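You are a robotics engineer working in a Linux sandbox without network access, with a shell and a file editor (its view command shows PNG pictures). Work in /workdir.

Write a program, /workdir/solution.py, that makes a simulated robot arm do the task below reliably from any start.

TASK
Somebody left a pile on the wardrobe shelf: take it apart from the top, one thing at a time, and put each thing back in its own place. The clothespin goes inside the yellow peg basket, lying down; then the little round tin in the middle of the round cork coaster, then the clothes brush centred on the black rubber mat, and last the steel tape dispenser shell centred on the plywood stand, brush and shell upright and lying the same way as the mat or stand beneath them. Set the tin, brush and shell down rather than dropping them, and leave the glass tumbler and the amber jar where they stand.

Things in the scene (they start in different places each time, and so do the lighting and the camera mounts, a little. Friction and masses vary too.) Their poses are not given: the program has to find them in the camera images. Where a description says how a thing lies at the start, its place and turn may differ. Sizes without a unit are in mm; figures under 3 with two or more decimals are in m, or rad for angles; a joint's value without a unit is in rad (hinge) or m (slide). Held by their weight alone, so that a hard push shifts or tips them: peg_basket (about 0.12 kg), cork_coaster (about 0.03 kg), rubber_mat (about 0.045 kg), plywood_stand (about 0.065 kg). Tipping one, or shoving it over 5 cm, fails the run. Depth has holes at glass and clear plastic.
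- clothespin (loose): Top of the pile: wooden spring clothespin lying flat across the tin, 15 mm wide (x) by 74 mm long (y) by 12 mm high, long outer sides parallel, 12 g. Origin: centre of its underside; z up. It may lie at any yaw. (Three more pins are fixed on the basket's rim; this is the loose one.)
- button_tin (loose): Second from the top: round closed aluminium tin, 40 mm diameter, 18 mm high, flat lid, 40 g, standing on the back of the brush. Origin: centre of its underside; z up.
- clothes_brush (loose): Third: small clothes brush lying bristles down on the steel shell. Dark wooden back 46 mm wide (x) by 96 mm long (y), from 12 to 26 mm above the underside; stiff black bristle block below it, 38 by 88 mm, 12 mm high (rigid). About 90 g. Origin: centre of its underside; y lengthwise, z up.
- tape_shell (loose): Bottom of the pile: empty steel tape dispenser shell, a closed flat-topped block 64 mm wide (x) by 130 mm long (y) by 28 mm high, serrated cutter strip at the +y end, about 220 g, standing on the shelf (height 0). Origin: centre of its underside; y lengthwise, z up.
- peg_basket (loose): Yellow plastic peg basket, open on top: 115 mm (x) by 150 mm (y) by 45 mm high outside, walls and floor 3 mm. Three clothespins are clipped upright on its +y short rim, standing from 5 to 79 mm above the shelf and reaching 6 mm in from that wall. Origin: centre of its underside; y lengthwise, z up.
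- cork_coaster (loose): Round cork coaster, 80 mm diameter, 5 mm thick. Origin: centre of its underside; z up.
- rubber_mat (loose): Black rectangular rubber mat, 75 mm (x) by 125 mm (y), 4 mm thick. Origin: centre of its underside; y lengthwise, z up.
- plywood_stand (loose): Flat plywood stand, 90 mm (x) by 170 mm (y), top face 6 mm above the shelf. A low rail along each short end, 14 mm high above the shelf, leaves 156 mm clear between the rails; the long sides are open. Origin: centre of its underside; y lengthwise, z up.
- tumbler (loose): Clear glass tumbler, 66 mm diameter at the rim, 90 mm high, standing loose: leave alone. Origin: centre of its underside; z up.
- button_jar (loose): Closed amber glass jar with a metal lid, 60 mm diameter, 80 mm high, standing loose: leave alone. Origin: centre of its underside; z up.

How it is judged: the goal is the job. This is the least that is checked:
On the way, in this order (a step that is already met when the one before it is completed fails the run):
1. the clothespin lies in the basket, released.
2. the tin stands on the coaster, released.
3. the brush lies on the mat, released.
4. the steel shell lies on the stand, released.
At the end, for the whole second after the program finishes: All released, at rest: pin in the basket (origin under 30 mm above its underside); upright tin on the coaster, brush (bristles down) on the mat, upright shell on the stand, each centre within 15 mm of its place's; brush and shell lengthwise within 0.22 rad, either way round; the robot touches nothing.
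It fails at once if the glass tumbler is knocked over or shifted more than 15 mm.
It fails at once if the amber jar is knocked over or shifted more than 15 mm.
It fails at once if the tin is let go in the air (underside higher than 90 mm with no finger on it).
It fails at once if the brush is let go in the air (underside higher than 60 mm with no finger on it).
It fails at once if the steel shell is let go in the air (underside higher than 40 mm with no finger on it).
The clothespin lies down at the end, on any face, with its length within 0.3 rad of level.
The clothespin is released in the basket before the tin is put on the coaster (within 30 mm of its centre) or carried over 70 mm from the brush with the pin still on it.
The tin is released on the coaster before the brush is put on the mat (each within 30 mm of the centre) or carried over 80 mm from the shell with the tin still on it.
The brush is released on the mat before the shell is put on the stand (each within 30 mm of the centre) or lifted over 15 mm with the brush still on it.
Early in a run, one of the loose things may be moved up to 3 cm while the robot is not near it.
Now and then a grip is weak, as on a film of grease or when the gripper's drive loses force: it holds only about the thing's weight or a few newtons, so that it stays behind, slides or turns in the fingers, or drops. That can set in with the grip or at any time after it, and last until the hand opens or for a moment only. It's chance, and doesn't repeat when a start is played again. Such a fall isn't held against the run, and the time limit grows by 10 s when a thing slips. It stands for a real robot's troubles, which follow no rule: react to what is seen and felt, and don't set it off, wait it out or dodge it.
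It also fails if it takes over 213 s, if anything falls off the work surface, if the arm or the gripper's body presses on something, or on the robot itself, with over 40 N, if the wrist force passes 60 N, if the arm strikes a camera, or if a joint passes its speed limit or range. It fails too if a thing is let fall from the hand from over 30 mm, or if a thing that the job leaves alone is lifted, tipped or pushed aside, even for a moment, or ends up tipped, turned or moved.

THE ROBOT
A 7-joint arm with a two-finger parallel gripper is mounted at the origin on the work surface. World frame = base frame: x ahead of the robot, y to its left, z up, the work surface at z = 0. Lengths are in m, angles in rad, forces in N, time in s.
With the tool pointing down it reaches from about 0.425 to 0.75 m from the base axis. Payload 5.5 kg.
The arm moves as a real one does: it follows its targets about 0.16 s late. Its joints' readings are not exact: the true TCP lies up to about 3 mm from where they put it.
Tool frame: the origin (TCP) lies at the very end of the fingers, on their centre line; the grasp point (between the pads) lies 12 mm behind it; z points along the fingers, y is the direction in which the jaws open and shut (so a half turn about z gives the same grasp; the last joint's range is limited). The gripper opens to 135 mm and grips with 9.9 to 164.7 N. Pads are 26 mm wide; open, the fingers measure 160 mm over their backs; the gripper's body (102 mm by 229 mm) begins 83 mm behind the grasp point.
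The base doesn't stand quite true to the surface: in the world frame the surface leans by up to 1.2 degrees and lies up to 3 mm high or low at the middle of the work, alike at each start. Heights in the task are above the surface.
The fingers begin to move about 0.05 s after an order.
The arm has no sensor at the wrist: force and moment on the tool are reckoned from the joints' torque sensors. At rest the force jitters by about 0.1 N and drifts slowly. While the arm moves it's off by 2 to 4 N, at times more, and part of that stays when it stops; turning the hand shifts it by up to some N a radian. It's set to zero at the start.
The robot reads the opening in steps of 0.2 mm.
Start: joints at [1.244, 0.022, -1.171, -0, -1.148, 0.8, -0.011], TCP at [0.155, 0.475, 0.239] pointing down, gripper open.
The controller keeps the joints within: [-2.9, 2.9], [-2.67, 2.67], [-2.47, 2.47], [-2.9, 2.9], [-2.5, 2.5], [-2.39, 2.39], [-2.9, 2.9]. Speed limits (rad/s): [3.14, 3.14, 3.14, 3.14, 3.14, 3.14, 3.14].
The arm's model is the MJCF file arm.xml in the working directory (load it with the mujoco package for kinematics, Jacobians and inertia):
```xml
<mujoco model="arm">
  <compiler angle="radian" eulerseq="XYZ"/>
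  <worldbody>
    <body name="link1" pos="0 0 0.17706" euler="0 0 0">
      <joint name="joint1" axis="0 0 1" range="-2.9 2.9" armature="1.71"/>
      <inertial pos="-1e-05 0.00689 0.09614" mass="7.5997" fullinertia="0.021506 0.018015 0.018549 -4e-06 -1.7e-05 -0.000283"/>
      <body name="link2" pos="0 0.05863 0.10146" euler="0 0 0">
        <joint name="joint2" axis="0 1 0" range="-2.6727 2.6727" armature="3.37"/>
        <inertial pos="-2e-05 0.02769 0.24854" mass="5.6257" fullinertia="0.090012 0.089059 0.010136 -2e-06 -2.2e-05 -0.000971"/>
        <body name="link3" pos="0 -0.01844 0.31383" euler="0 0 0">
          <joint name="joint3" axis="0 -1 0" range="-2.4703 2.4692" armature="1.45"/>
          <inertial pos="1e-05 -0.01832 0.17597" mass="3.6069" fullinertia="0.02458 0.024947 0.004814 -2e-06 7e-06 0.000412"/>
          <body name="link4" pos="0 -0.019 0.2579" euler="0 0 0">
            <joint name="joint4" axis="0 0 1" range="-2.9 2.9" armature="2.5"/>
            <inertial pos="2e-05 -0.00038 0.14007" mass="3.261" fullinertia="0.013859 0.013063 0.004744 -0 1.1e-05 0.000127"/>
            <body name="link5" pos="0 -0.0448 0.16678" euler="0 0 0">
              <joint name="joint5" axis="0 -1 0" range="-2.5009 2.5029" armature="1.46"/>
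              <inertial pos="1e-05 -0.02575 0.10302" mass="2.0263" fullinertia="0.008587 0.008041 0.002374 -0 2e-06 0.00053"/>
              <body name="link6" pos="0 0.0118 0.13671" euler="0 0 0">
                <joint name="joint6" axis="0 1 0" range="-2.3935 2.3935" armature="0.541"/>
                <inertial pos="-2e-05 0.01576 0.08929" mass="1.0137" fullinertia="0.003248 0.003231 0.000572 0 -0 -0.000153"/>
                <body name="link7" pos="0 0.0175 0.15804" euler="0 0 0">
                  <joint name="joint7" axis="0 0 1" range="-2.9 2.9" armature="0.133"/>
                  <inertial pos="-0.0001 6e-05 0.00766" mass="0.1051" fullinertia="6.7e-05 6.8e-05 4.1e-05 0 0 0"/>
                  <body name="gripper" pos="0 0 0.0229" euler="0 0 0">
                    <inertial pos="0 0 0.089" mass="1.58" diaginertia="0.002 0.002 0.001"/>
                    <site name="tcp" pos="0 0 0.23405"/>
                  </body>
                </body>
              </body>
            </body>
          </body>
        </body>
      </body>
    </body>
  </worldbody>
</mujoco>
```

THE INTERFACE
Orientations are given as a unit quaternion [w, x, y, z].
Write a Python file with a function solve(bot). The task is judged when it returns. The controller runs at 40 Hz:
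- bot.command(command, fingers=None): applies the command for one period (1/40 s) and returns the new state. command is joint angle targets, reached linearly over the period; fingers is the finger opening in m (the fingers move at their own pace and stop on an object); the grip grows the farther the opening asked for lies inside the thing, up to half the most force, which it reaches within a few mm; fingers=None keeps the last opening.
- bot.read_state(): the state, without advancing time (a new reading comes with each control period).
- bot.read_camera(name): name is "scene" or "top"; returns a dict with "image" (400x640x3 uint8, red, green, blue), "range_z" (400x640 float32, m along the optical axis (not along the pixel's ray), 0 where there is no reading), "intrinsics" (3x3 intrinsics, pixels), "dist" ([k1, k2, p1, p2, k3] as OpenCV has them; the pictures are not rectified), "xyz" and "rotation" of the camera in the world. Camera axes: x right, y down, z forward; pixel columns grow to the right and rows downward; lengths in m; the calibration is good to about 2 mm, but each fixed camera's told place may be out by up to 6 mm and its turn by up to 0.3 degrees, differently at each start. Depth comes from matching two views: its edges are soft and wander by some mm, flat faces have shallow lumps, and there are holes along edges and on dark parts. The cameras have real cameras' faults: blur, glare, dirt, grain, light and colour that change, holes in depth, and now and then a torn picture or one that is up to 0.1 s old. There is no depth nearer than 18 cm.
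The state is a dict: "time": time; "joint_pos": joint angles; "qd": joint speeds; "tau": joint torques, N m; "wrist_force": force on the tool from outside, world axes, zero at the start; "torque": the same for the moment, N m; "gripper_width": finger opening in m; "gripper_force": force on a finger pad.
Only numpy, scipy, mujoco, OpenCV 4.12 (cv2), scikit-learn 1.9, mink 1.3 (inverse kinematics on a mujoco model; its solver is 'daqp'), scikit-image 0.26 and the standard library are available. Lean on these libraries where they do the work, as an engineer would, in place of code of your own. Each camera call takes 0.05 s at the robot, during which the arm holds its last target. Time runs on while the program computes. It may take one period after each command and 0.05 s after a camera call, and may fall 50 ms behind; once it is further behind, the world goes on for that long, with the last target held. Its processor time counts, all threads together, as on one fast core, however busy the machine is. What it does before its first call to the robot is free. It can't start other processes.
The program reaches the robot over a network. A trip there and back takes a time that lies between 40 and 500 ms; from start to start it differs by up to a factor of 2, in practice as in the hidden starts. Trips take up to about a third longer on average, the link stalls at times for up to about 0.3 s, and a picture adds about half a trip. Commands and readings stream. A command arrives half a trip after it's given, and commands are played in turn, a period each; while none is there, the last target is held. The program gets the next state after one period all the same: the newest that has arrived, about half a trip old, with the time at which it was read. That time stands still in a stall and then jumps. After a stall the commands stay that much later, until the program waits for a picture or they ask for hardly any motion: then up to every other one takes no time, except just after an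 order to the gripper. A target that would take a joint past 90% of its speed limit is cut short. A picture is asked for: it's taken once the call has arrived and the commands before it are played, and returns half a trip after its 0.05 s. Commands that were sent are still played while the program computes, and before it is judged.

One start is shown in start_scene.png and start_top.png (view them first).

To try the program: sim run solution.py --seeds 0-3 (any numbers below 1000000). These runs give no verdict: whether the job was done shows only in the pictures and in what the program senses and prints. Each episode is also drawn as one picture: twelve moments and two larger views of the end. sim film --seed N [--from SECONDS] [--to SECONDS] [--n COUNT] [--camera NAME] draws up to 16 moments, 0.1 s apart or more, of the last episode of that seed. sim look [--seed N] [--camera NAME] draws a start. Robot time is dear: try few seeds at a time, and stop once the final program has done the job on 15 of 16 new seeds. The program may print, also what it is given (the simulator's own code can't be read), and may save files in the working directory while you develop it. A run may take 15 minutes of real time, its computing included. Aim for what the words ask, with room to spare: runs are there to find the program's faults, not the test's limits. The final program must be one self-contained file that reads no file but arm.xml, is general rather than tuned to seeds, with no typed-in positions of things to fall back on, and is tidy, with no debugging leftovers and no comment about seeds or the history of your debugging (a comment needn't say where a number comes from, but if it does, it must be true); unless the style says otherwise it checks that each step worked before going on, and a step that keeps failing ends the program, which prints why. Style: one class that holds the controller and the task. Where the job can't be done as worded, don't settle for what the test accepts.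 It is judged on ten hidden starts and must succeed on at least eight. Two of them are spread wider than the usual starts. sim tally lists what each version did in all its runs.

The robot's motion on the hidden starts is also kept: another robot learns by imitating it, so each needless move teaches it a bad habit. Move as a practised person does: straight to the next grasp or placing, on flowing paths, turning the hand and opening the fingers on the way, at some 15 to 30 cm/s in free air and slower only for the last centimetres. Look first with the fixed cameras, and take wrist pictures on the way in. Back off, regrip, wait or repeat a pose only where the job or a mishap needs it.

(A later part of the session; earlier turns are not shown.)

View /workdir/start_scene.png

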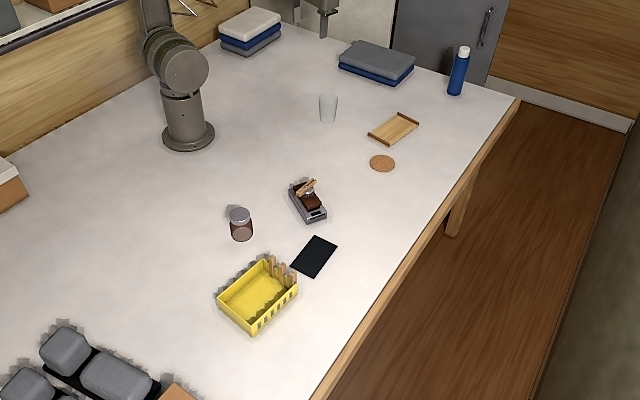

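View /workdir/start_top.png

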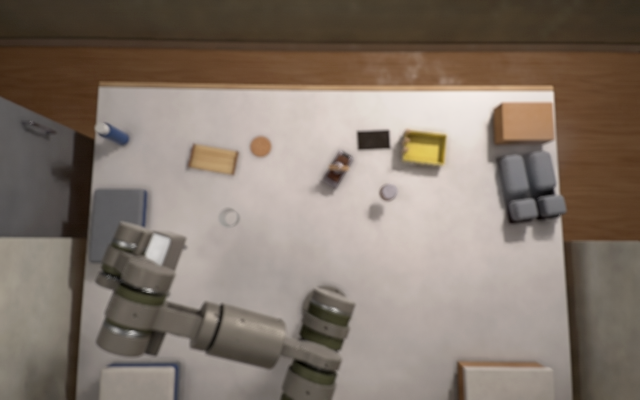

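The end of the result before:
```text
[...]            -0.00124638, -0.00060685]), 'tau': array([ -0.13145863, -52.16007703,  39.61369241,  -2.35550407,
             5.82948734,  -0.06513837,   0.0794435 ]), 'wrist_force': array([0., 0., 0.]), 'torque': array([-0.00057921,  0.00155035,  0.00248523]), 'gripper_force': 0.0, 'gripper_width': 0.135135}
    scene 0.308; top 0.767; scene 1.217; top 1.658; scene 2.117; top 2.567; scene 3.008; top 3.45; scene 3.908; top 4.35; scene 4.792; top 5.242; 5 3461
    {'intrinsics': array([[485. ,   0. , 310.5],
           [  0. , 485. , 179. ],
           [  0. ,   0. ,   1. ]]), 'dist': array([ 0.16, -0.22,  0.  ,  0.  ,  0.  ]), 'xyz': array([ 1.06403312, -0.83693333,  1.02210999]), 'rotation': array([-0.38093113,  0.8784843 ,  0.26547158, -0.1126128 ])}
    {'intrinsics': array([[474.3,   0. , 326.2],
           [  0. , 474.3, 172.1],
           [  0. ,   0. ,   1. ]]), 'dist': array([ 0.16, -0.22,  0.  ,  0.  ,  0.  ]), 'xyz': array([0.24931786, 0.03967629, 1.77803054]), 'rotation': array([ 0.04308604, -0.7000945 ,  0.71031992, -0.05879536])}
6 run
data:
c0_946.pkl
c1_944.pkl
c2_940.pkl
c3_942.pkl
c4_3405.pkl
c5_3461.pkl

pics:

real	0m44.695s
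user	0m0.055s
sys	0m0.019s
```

```bash
cd /workdir; cd data; mv c2_940.pkl s0.pkl; mv c3_942.pkl s1.pkl; mv c1_944.pkl s2.pkl; mv c0_946.pkl s3.pkl; mv c4* s4.pkl; mv c5* s5.pkl; cd ..
cat > v.py <<'E'
import pickle,numpy as np,cv2
D=[pickle.load(open(f'data/s{i}.pkl','rb')) for i in range(6)]
for n in('scene','top'):
    im=[d[n][0]['image'][...,::-1] for d in D]
    cv2.imwrite(f'pics/all_{n}.png',np.vstack([np.hstack(im[:3]),np.hstack(im[3:])]))
E
python v.py
```

View /workdir/pics/all_scene.png

View /workdir/pics/all_top.png

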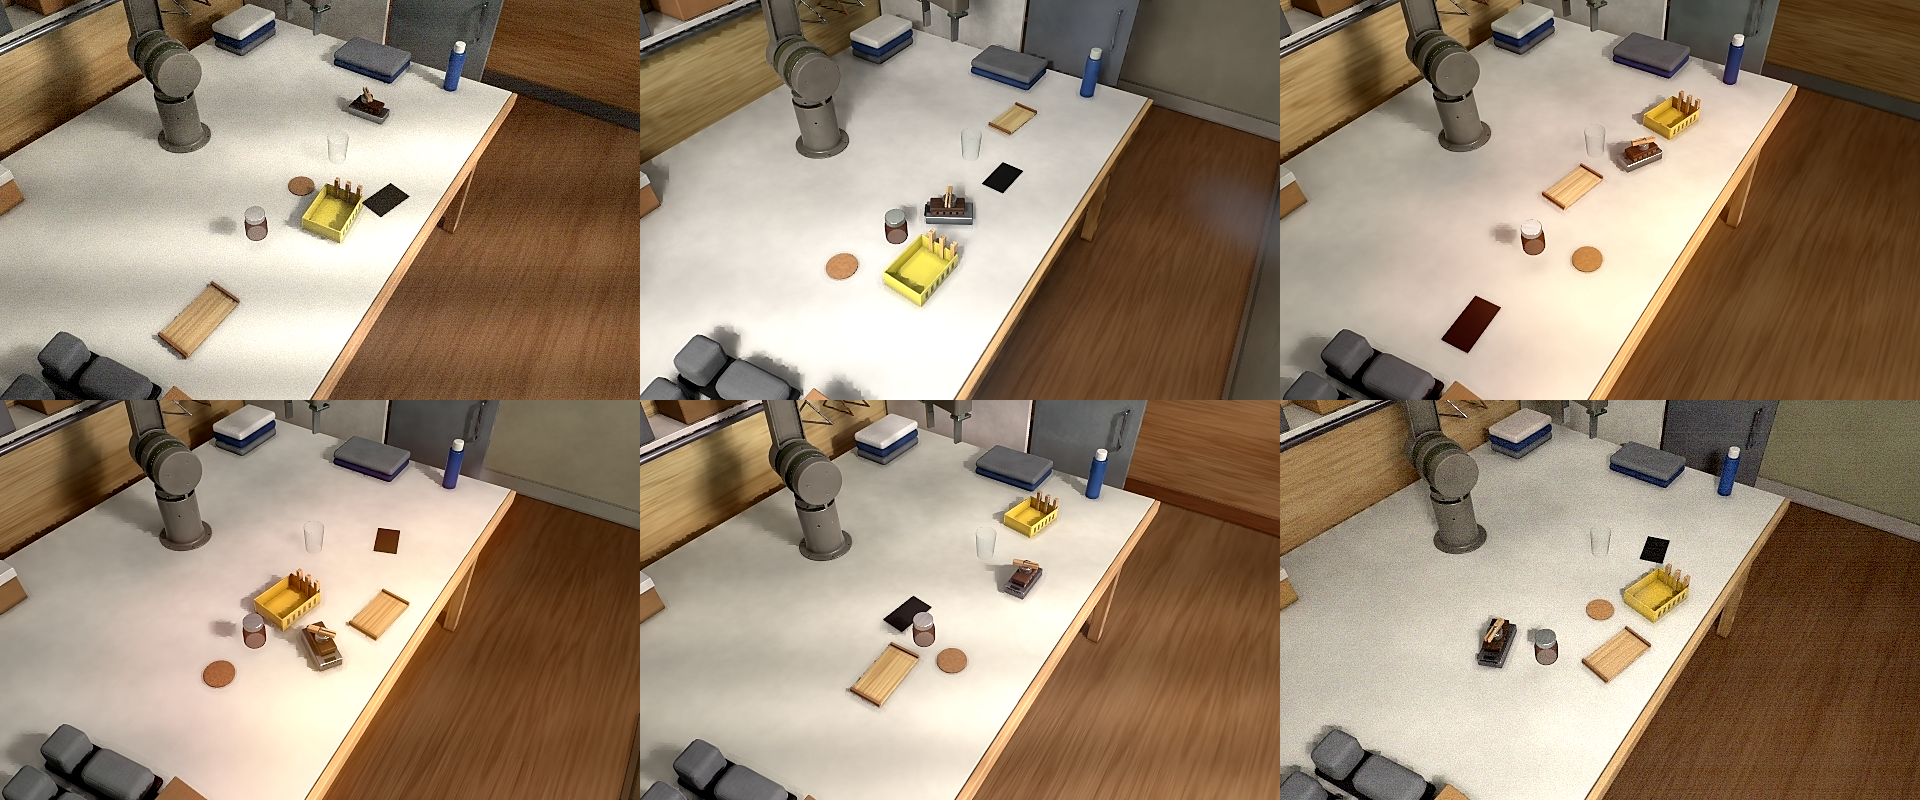

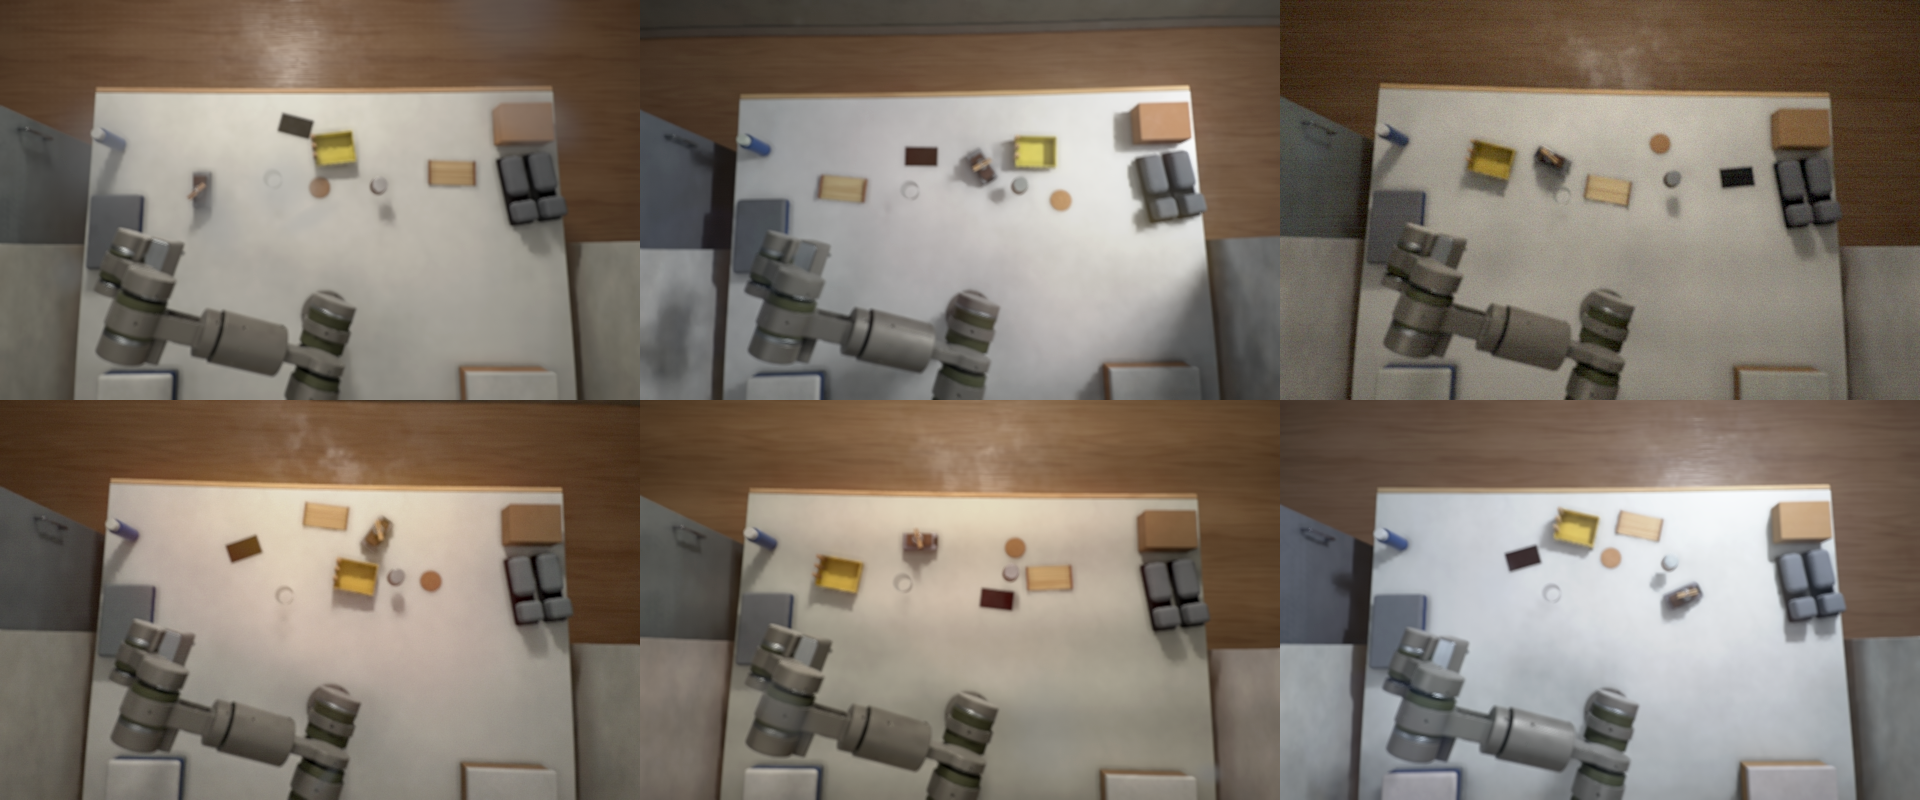

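```bash
cd /workdir; cat > lib.py <<'E'
import pickle,numpy as np,cv2
from scipy.spatial.transform import Rotation as Ro
def Rm(f): return Ro.from_quat(f['rotation'],scalar_first=True).as_matrix()
def cloud(f,z=None):
    u,v=np.meshgrid(np.arange(640.),np.arange(400.))
    n=cv2.undistortPointsIter(np.stack([u,v],-1).reshape(-1,1,2),f['intrinsics'],f['dist'],None,None,(3,20,1e-9)).reshape(400,640,2)
    r=np.dstack([n,np.ones((400,640))])
    z=f['range_z'] if z is None else z
    return (r*z[...,None])@Rm(f).T+f['xyz']
def proj(f,P):
    c=(P-f['xyz'])@Rm(f); x=c[...,:2]/c[...,2:]; r2=(x**2).sum(-1,keepdims=True); d=f['dist']
    x=x*(1+d[0]*r2+d[1]*r2*r2); K=f['intrinsics']
    return x*[K[0,0],K[1,1]]+K[:2,2]
def plane(P,ok):
    m=ok&(P[...,0]>.25)&(P[...,0]<.75)&(abs(P[...,1])<.55)&(abs(P[...,2])<.04)
    p=P[m]; A=np.c_[p[:,:2]-[.55,0],np.ones(len(p))]; k=np.ones(len(p),bool)
    for t in(.02,.01,.006,.005,.005):
        c=np.linalg.lstsq(A[k],p[k,2],rcond=None)[0]; k=abs(A@c-p[:,2])<t
    return c,np.std((A@c-p[:,2])[k])
E
cat > v.py <<'E'
from lib import *
D=[pickle.load(open(f'data/s{i}.pkl','rb')) for i in range(6)]
for n in('scene','top'):
    o=[]
    for d in D:
        f=d[n][0]; P=cloud(f); ok=f['range_z']>0; c,s=plane(P,ok); print(n,c.round(4),s.round(4), np.std((f['range_z']-d[n][1]['range_z'])[150:200,200:240]))
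        h=P[...,2]-(c[0]*(P[...,0]-.55)+c[1]*P[...,1]+c[2])
        im=cv2.applyColorMap(np.clip((h+.015)/.11*255,0,255).astype('u1'),cv2.COLORMAP_TURBO); im[~ok]=0; o.append(im)
    cv2.imwrite(f'pics/all_{n}.png',np.vstack([np.hstack(o[:3]),np.hstack(o[3:])]))
E
python v.py
```

View /workdir/pics/all_scene.png

View /workdir/pics/all_top.png

```text
scene [-0.0097 -0.0058  0.011 ] 0.0025 0.12569019
scene [-0.0033 -0.0075  0.    ] 0.0024 0.09689558
scene [-0.0035 -0.0055  0.0009] 0.0024 0.11825137
scene [-0.0037 -0.0118  0.0007] 0.0024 0.1382242
scene [-0.0075 -0.0094  0.0129] 0.0024 0.14963302
scene [-0.0056 -0.0111  0.0047] 0.0024 0.18390827
top [-0.004  -0.0093  0.0079] 0.0028 0.4994503
top [-0.0055 -0.0067 -0.001 ] 0.0028 0.44834816
top [-0.0041 -0.0093  0.0065] 0.0028 0.5353134
top [-0.0034 -0.0152  0.0062] 0.0028 0.55280155
top [-0.004  -0.0121 -0.0004] 0.0028 0.55253124
top [-0.0061 -0.0105 -0.0031] 0.0028 0.5366879
```

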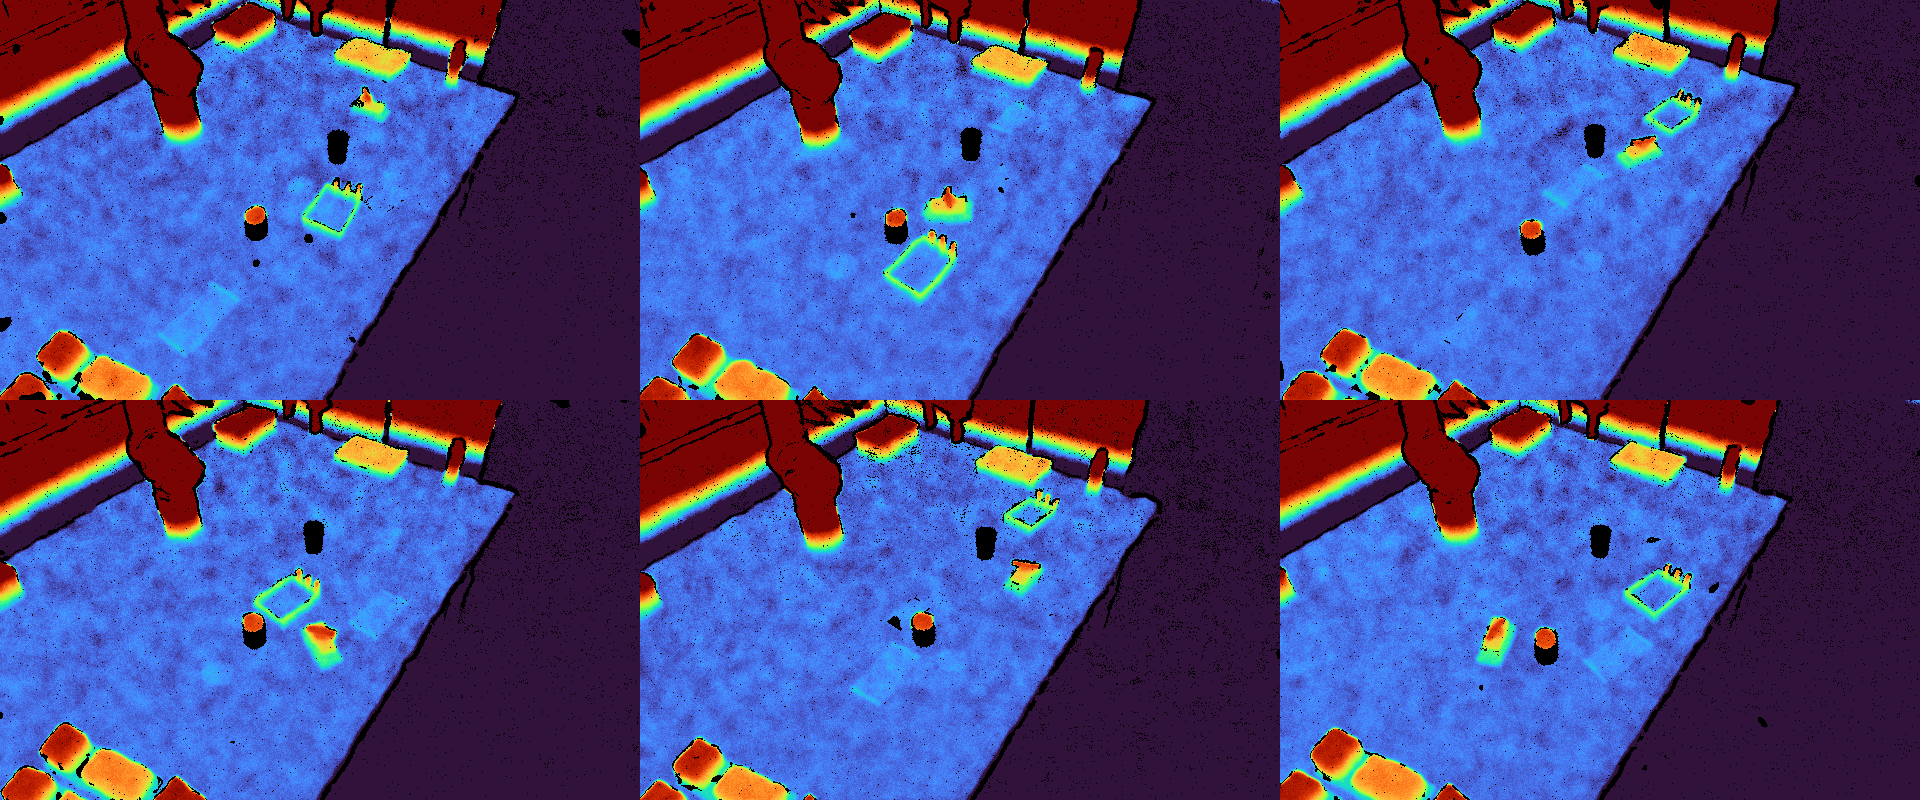

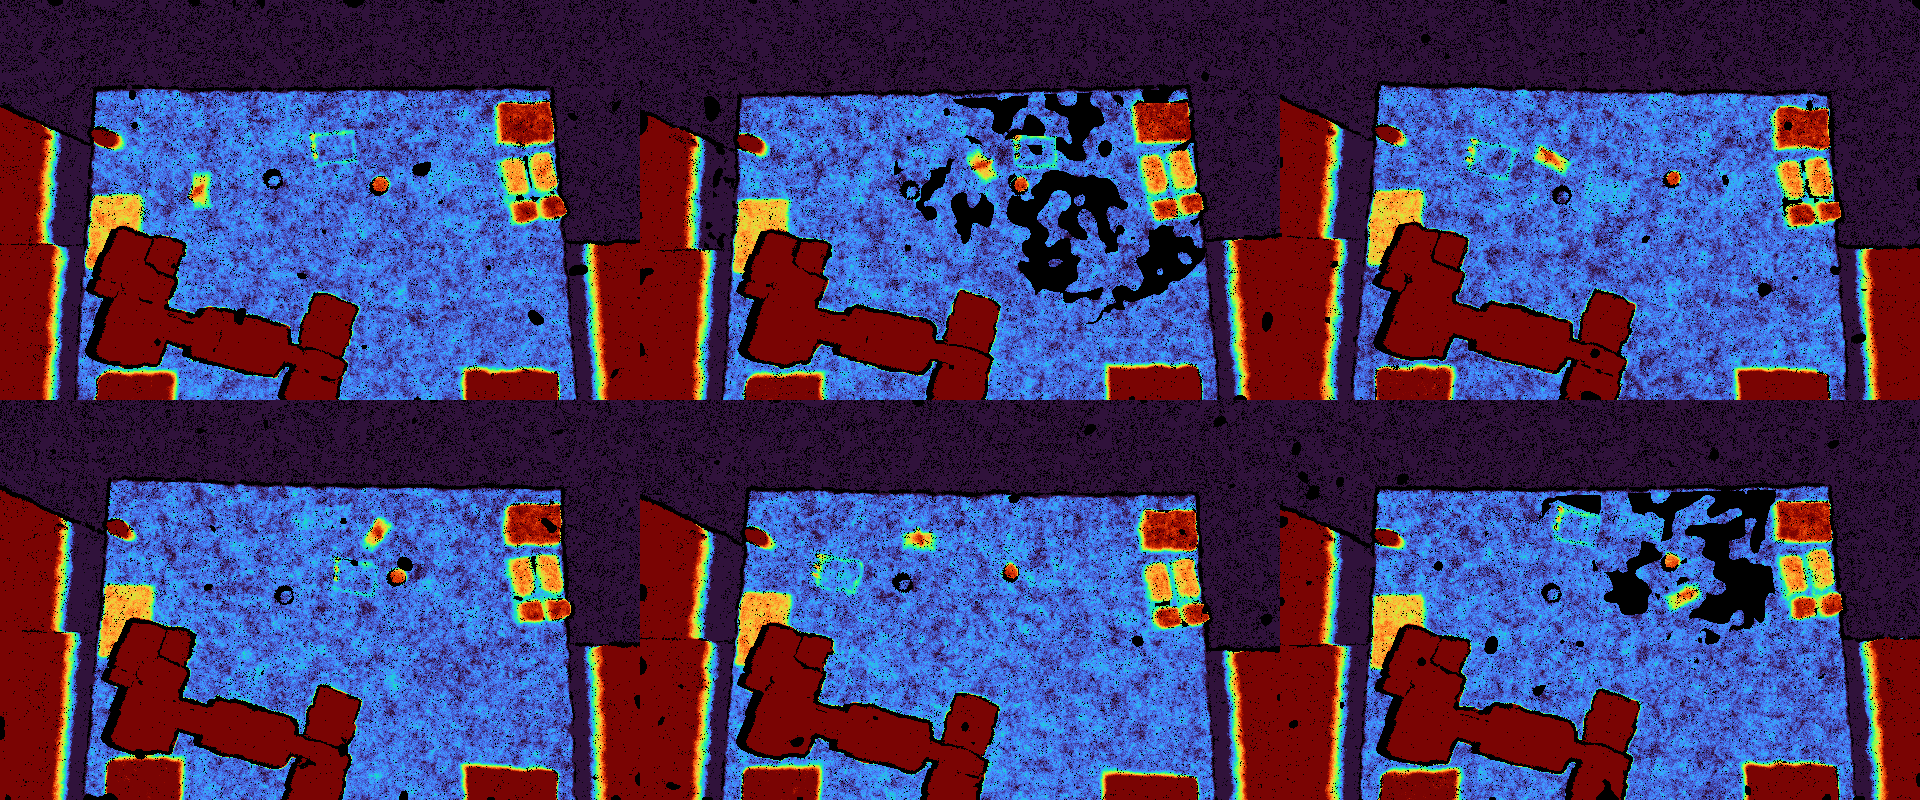

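```bash
cd /workdir; cat > v.py <<'E'
from lib import *
D=[pickle.load(open(f'data/s{i}.pkl','rb')) for i in range(6)]
C={'scene':[(369,105),(308,205),(361,153),(322,243),(384,178),(216,240)],'top':[(200,190),(341,166),(272,160),(377,132),(280,142),(405,198)]}
rows=[]
for n in C:
    a=[];b=[];e=[]
    for d,(u,v) in zip(D,C[n]):
        r=32 if n=='scene' else 24
        cr=lambda im:cv2.resize(im[v-r:v+r,u-r:u+r],(320,320),interpolation=cv2.INTER_CUBIC)
        a.append(cr(d[n][0]['image'][...,::-1]))
        f=d[n][0]; P=cloud(f); ok=f['range_z']>0; c,s=plane(P,ok)
        h=P[...,2]-(c[0]*(P[...,0]-.55)+c[1]*P[...,1]+c[2])
        im=cv2.applyColorMap(np.clip((h+.015)/.11*255,0,255).astype('u1'),cv2.COLORMAP_TURBO); im[~ok]=0; e.append(cv2.resize(im[v-r:v+r,u-r:u+r],(320,320),interpolation=0))
    rows+=[np.hstack(a),np.hstack(e)]
cv2.imwrite('pics/z.png',np.vstack(rows))
for n in C:
  for d in D:
    Z=np.array([f['range_z'] for f in d[n]])[:,230:330,230:300] if n=='scene' else np.array([f['range_z'] for f in d[n]])[:,210:260,200:300]
    Z[Z==0]=np.nan
    print(n,np.nanmedian(np.nanstd(Z,0)).round(4), np.nanmean(Z-np.nanmean(Z,0),(1,2)).round(4),[int(f['image'].mean()) for f in d[n]])
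E
python v.py 2>/dev/null
```

View /workdir/pics/z.png

```text
scene 0.0025 [ 0.0002  0.0003 -0.0003 -0.0001 -0.0003  0.0003] [134, 134, 134, 134, 134, 134]
scene 0.0025 [-0.0003 -0.0004  0.0004  0.      0.0002  0.0001] [137, 137, 137, 137, 137, 137]
scene 0.0024 [ 0.     -0.0002  0.0003 -0.0001  0.     -0.    ] [128, 128, 128, 128, 128, 128]
scene 0.0024 [ 0.0001 -0.0006 -0.      0.0002 -0.      0.0003] [130, 130, 130, 130, 130, 130]
scene 0.0025 [-0.0002  0.0003  0.0001 -0.0002  0.0001  0.    ] [141, 141, 141, 141, 141, 141]
scene 0.0025 [-0.      0.0003 -0.0003  0.0001  0.0001 -0.0002] [131, 131, 131, 131, 131, 131]
top 0.0047 [-0.0001  0.0003 -0.0004 -0.0001  0.0004 -0.0001] [117, 118, 117, 117, 116, 117]
top 0.0049 [ 0.0001  0.0001  0.0002 -0.0002  0.0005 -0.0007] [119, 119, 119, 118, 119, 119]
top 0.0049 [ 0.0005  0.0002 -0.0006 -0.0003 -0.      0.0003] [102, 102, 103, 102, 102, 103]
top 0.005 [-0.0001  0.0007 -0.0006  0.0002 -0.0007  0.0005] [114, 114, 115, 111, 113, 114]
top 0.005 [-0.0002  0.0003  0.0005 -0.0005 -0.0005  0.0005] [114, 115, 113, 113, 113, 111]
top 0.0049 [-0.0006 -0.0002  0.0005  0.0005 -0.0001 -0.    ] [141, 142, 142, 143, 143, 142]
```

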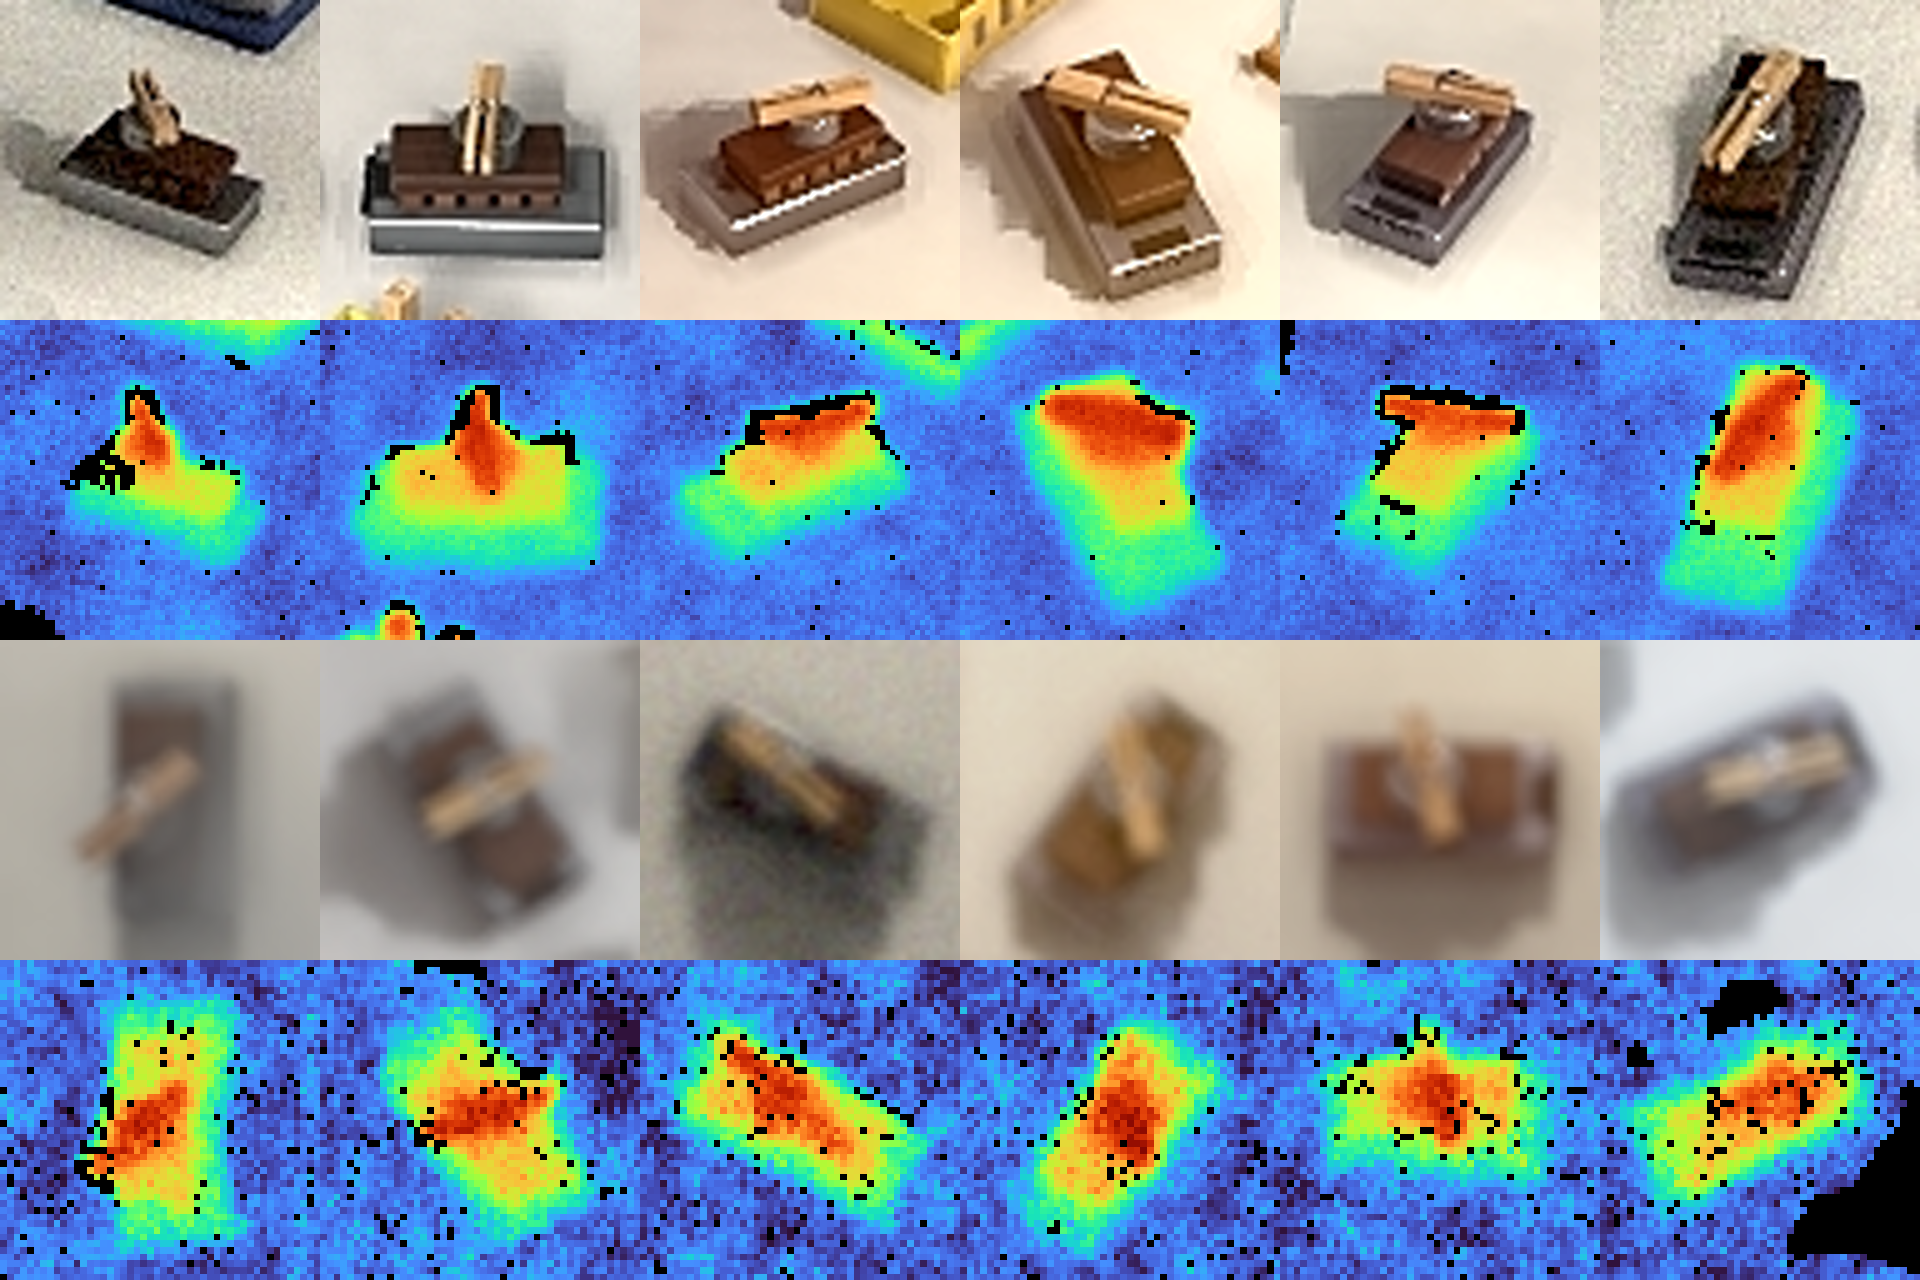

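```bash
cd /workdir; cat > v.py <<'E'
from lib import *
D=[pickle.load(open(f'data/s{i}.pkl','rb')) for i in range(6)]
X,Y=np.meshgrid(np.arange(.95,-.15,-.0025),np.arange(.85,-.85,-.0025),indexing='ij')
o=[]
for d in D:
    f=d['top'][0]; uv=proj(f,np.dstack([X,Y,0*X])).astype('f4')
    im=cv2.remap(f['image'][...,::-1].copy(),uv,None,1)
    for x in np.arange(0,1,.1): cv2.line(im,(0,int((.95-x)/.0025)),(680,int((.95-x)/.0025)),(0,255,0) if round(x*10)%5==0 else (90,140,90),1)
    for y in np.arange(-.8,.81,.1): cv2.line(im,(int((.85-y)/.0025),0),(int((.85-y)/.0025),440),(0,255,0) if round(y*10)%5==0 else (90,140,90),1)
    for r in(.425,.75): cv2.circle(im,(340,380),int(r/.0025),(0,0,255))
    o.append(im)
cv2.imwrite('pics/z.png',np.vstack([np.hstack(o[:3]),np.hstack(o[3:])]))
import mujoco,mink,time
m=mujoco.MjModel.from_xml_path('arm.xml'); c=mink.Configuration(m); q0=np.array([1.244, 0.022, -1.171, -0, -1.148, 0.8, -0.011]); c.update(q0)
print(c.get_transform_frame_to_world('tcp','site').as_matrix().round(3))
ft=mink.FrameTask('tcp','site',1,1); pt=mink.PostureTask(m,[0,.01,.01,.3,.01,.01,0]); pt.set_target(q0)
for r in(.3,.35,.4,.45,.55,.65,.75,.8,.85):
  for z in(0.01,.2):
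    R=np.diag([-1.,1,-1]); ft.set_target(mink.SE3.from_rotation_and_translation(mink.SO3.from_matrix(R),np.array([r,0,z])))
    t=time.time()
    for i in range(100): c.integrate_inplace(mink.solve_ik(c,[ft,pt],1,'daqp',1e-3),1)
    print(r,z,c.q.round(2),np.abs(ft.compute_error(c)).max().round(4),(time.time()-t)*10, c.data.xpos[3:8,[0,2]].round(2).tolist())
E
python v.py
```

View /workdir/pics/z.png

```text
[[-0.311 -0.951  0.     0.155]
 [-0.951  0.311  0.001  0.475]
 [-0.001 -0.    -1.     0.239]
 [ 0.     0.     0.     1.   ]]
0.3 0.01 [-0.02 -0.55 -2.1  -0.   -1.3   0.3  -0.02] 0.0004 0.650629997253418 [[-0.16, 0.55], [0.09, 0.55], [0.26, 0.56], [0.3, 0.43], [0.3, 0.27]]
0.3 0.2 [-0.02 -0.54 -1.67 -0.   -1.41  0.6  -0.02] 0.0003 0.36122798919677734 [[-0.16, 0.55], [0.07, 0.66], [0.22, 0.73], [0.3, 0.62], [0.3, 0.46]]
0.35 0.01 [-0.02 -0.39 -1.99 -0.   -1.21  0.33 -0.02] 0.0004 0.3511667251586914 [[-0.12, 0.57], [0.14, 0.56], [0.31, 0.55], [0.35, 0.43], [0.35, 0.27]]
0.35 0.2 [-0.02 -0.4  -1.59 -0.   -1.34  0.62 -0.02] 0.0002 0.3479433059692383 [[-0.12, 0.57], [0.12, 0.66], [0.27, 0.73], [0.35, 0.62], [0.35, 0.46]]
0.4 0.01 [-0.01 -0.23 -1.87  0.   -1.14  0.36 -0.01] 0.0003 0.34575939178466797 [[-0.07, 0.58], [0.19, 0.57], [0.35, 0.55], [0.4, 0.43], [0.4, 0.27]]
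0.4 0.2 [-0.01 -0.26 -1.49 -0.   -1.27  0.64 -0.01] 0.0002 0.3163909912109375 [[-0.08, 0.58], [0.16, 0.67], [0.32, 0.72], [0.4, 0.62], [0.4, 0.46]]
0.45 0.01 [-0.01 -0.08 -1.75  0.   -1.08  0.4  -0.01] 0.0002 0.29288530349731445 [[-0.03, 0.59], [0.23, 0.57], [0.4, 0.55], [0.45, 0.43], [0.45, 0.27]]
0.45 0.2 [-0.01 -0.13 -1.38 -0.   -1.2   0.68 -0.01] 0.0001 0.34058094024658203 [[-0.04, 0.59], [0.21, 0.67], [0.36, 0.72], [0.45, 0.62], [0.45, 0.46]]
0.55 0.01 [-0.01  0.2  -1.47  0.   -0.98  0.49 -0.01] 0.0001 0.3342771530151367 [[0.06, 0.59], [0.32, 0.56], [0.48, 0.55], [0.55, 0.43], [0.55, 0.27]]
0.55 0.2 [-0.01  0.15 -1.13  0.   -1.07  0.79 -0.01] 0.0001 0.3785371780395508 [[0.05, 0.59], [0.29, 0.66], [0.45, 0.71], [0.55, 0.61], [0.55, 0.46]]
0.65 0.01 [-0.01  0.48 -1.14  0.   -0.88  0.64 -0.01] 0.0001 0.3852272033691406 [[0.14, 0.56], [0.4, 0.54], [0.57, 0.53], [0.65, 0.43], [0.65, 0.27]]
0.65 0.2 [-0.01  0.44 -0.83  0.   -0.91  0.97 -0.01] 0.0003 0.26828765869140625 [[0.13, 0.56], [0.38, 0.64], [0.54, 0.69], [0.65, 0.61], [0.65, 0.46]]
0.75 0.01 [-0.01  0.78 -0.76  0.   -0.73  0.87 -0.01] 0.0005 0.3099966049194336 [[0.22, 0.5], [0.48, 0.51], [0.64, 0.51], [0.75, 0.42], [0.75, 0.27]]
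0.75 0.2 [-0.01  0.77 -0.44  0.   -0.63  1.3  -0.01] 0.0011 0.3229975700378418 [[0.22, 0.5], [0.46, 0.59], [0.62, 0.65], [0.75, 0.61], [0.75, 0.46]]
0.8 0.01 [-0.01  0.96 -0.53  0.   -0.6   1.05 -0.01] 0.001 0.31233787536621094 [[0.26, 0.46], [0.51, 0.48], [0.68, 0.49], [0.8, 0.42], [0.8, 0.27]]
0.8 0.2 [-0.01  1.01 -0.18  0.   -0.32  1.63 -0.01] 0.0035 0.3845047950744629 [[0.27, 0.45], [0.5, 0.54], [0.66, 0.6], [0.8, 0.61], [0.8, 0.46]]
0.85 0.01 [-0.01  1.19 -0.24  0.   -0.34  1.37 -0.01] 0.0029 0.3047966957092285 [[0.29, 0.39], [0.55, 0.43], [0.71, 0.45], [0.85, 0.42], [0.85, 0.27]]
0.85 0.2 [-0.01  0.95 -0.37  0.   -0.03  1.78 -0.01] 0.0461 0.30997514724731445 [[0.26, 0.46], [0.51, 0.53], [0.67, 0.57], [0.8, 0.6], [0.8, 0.44]]
```

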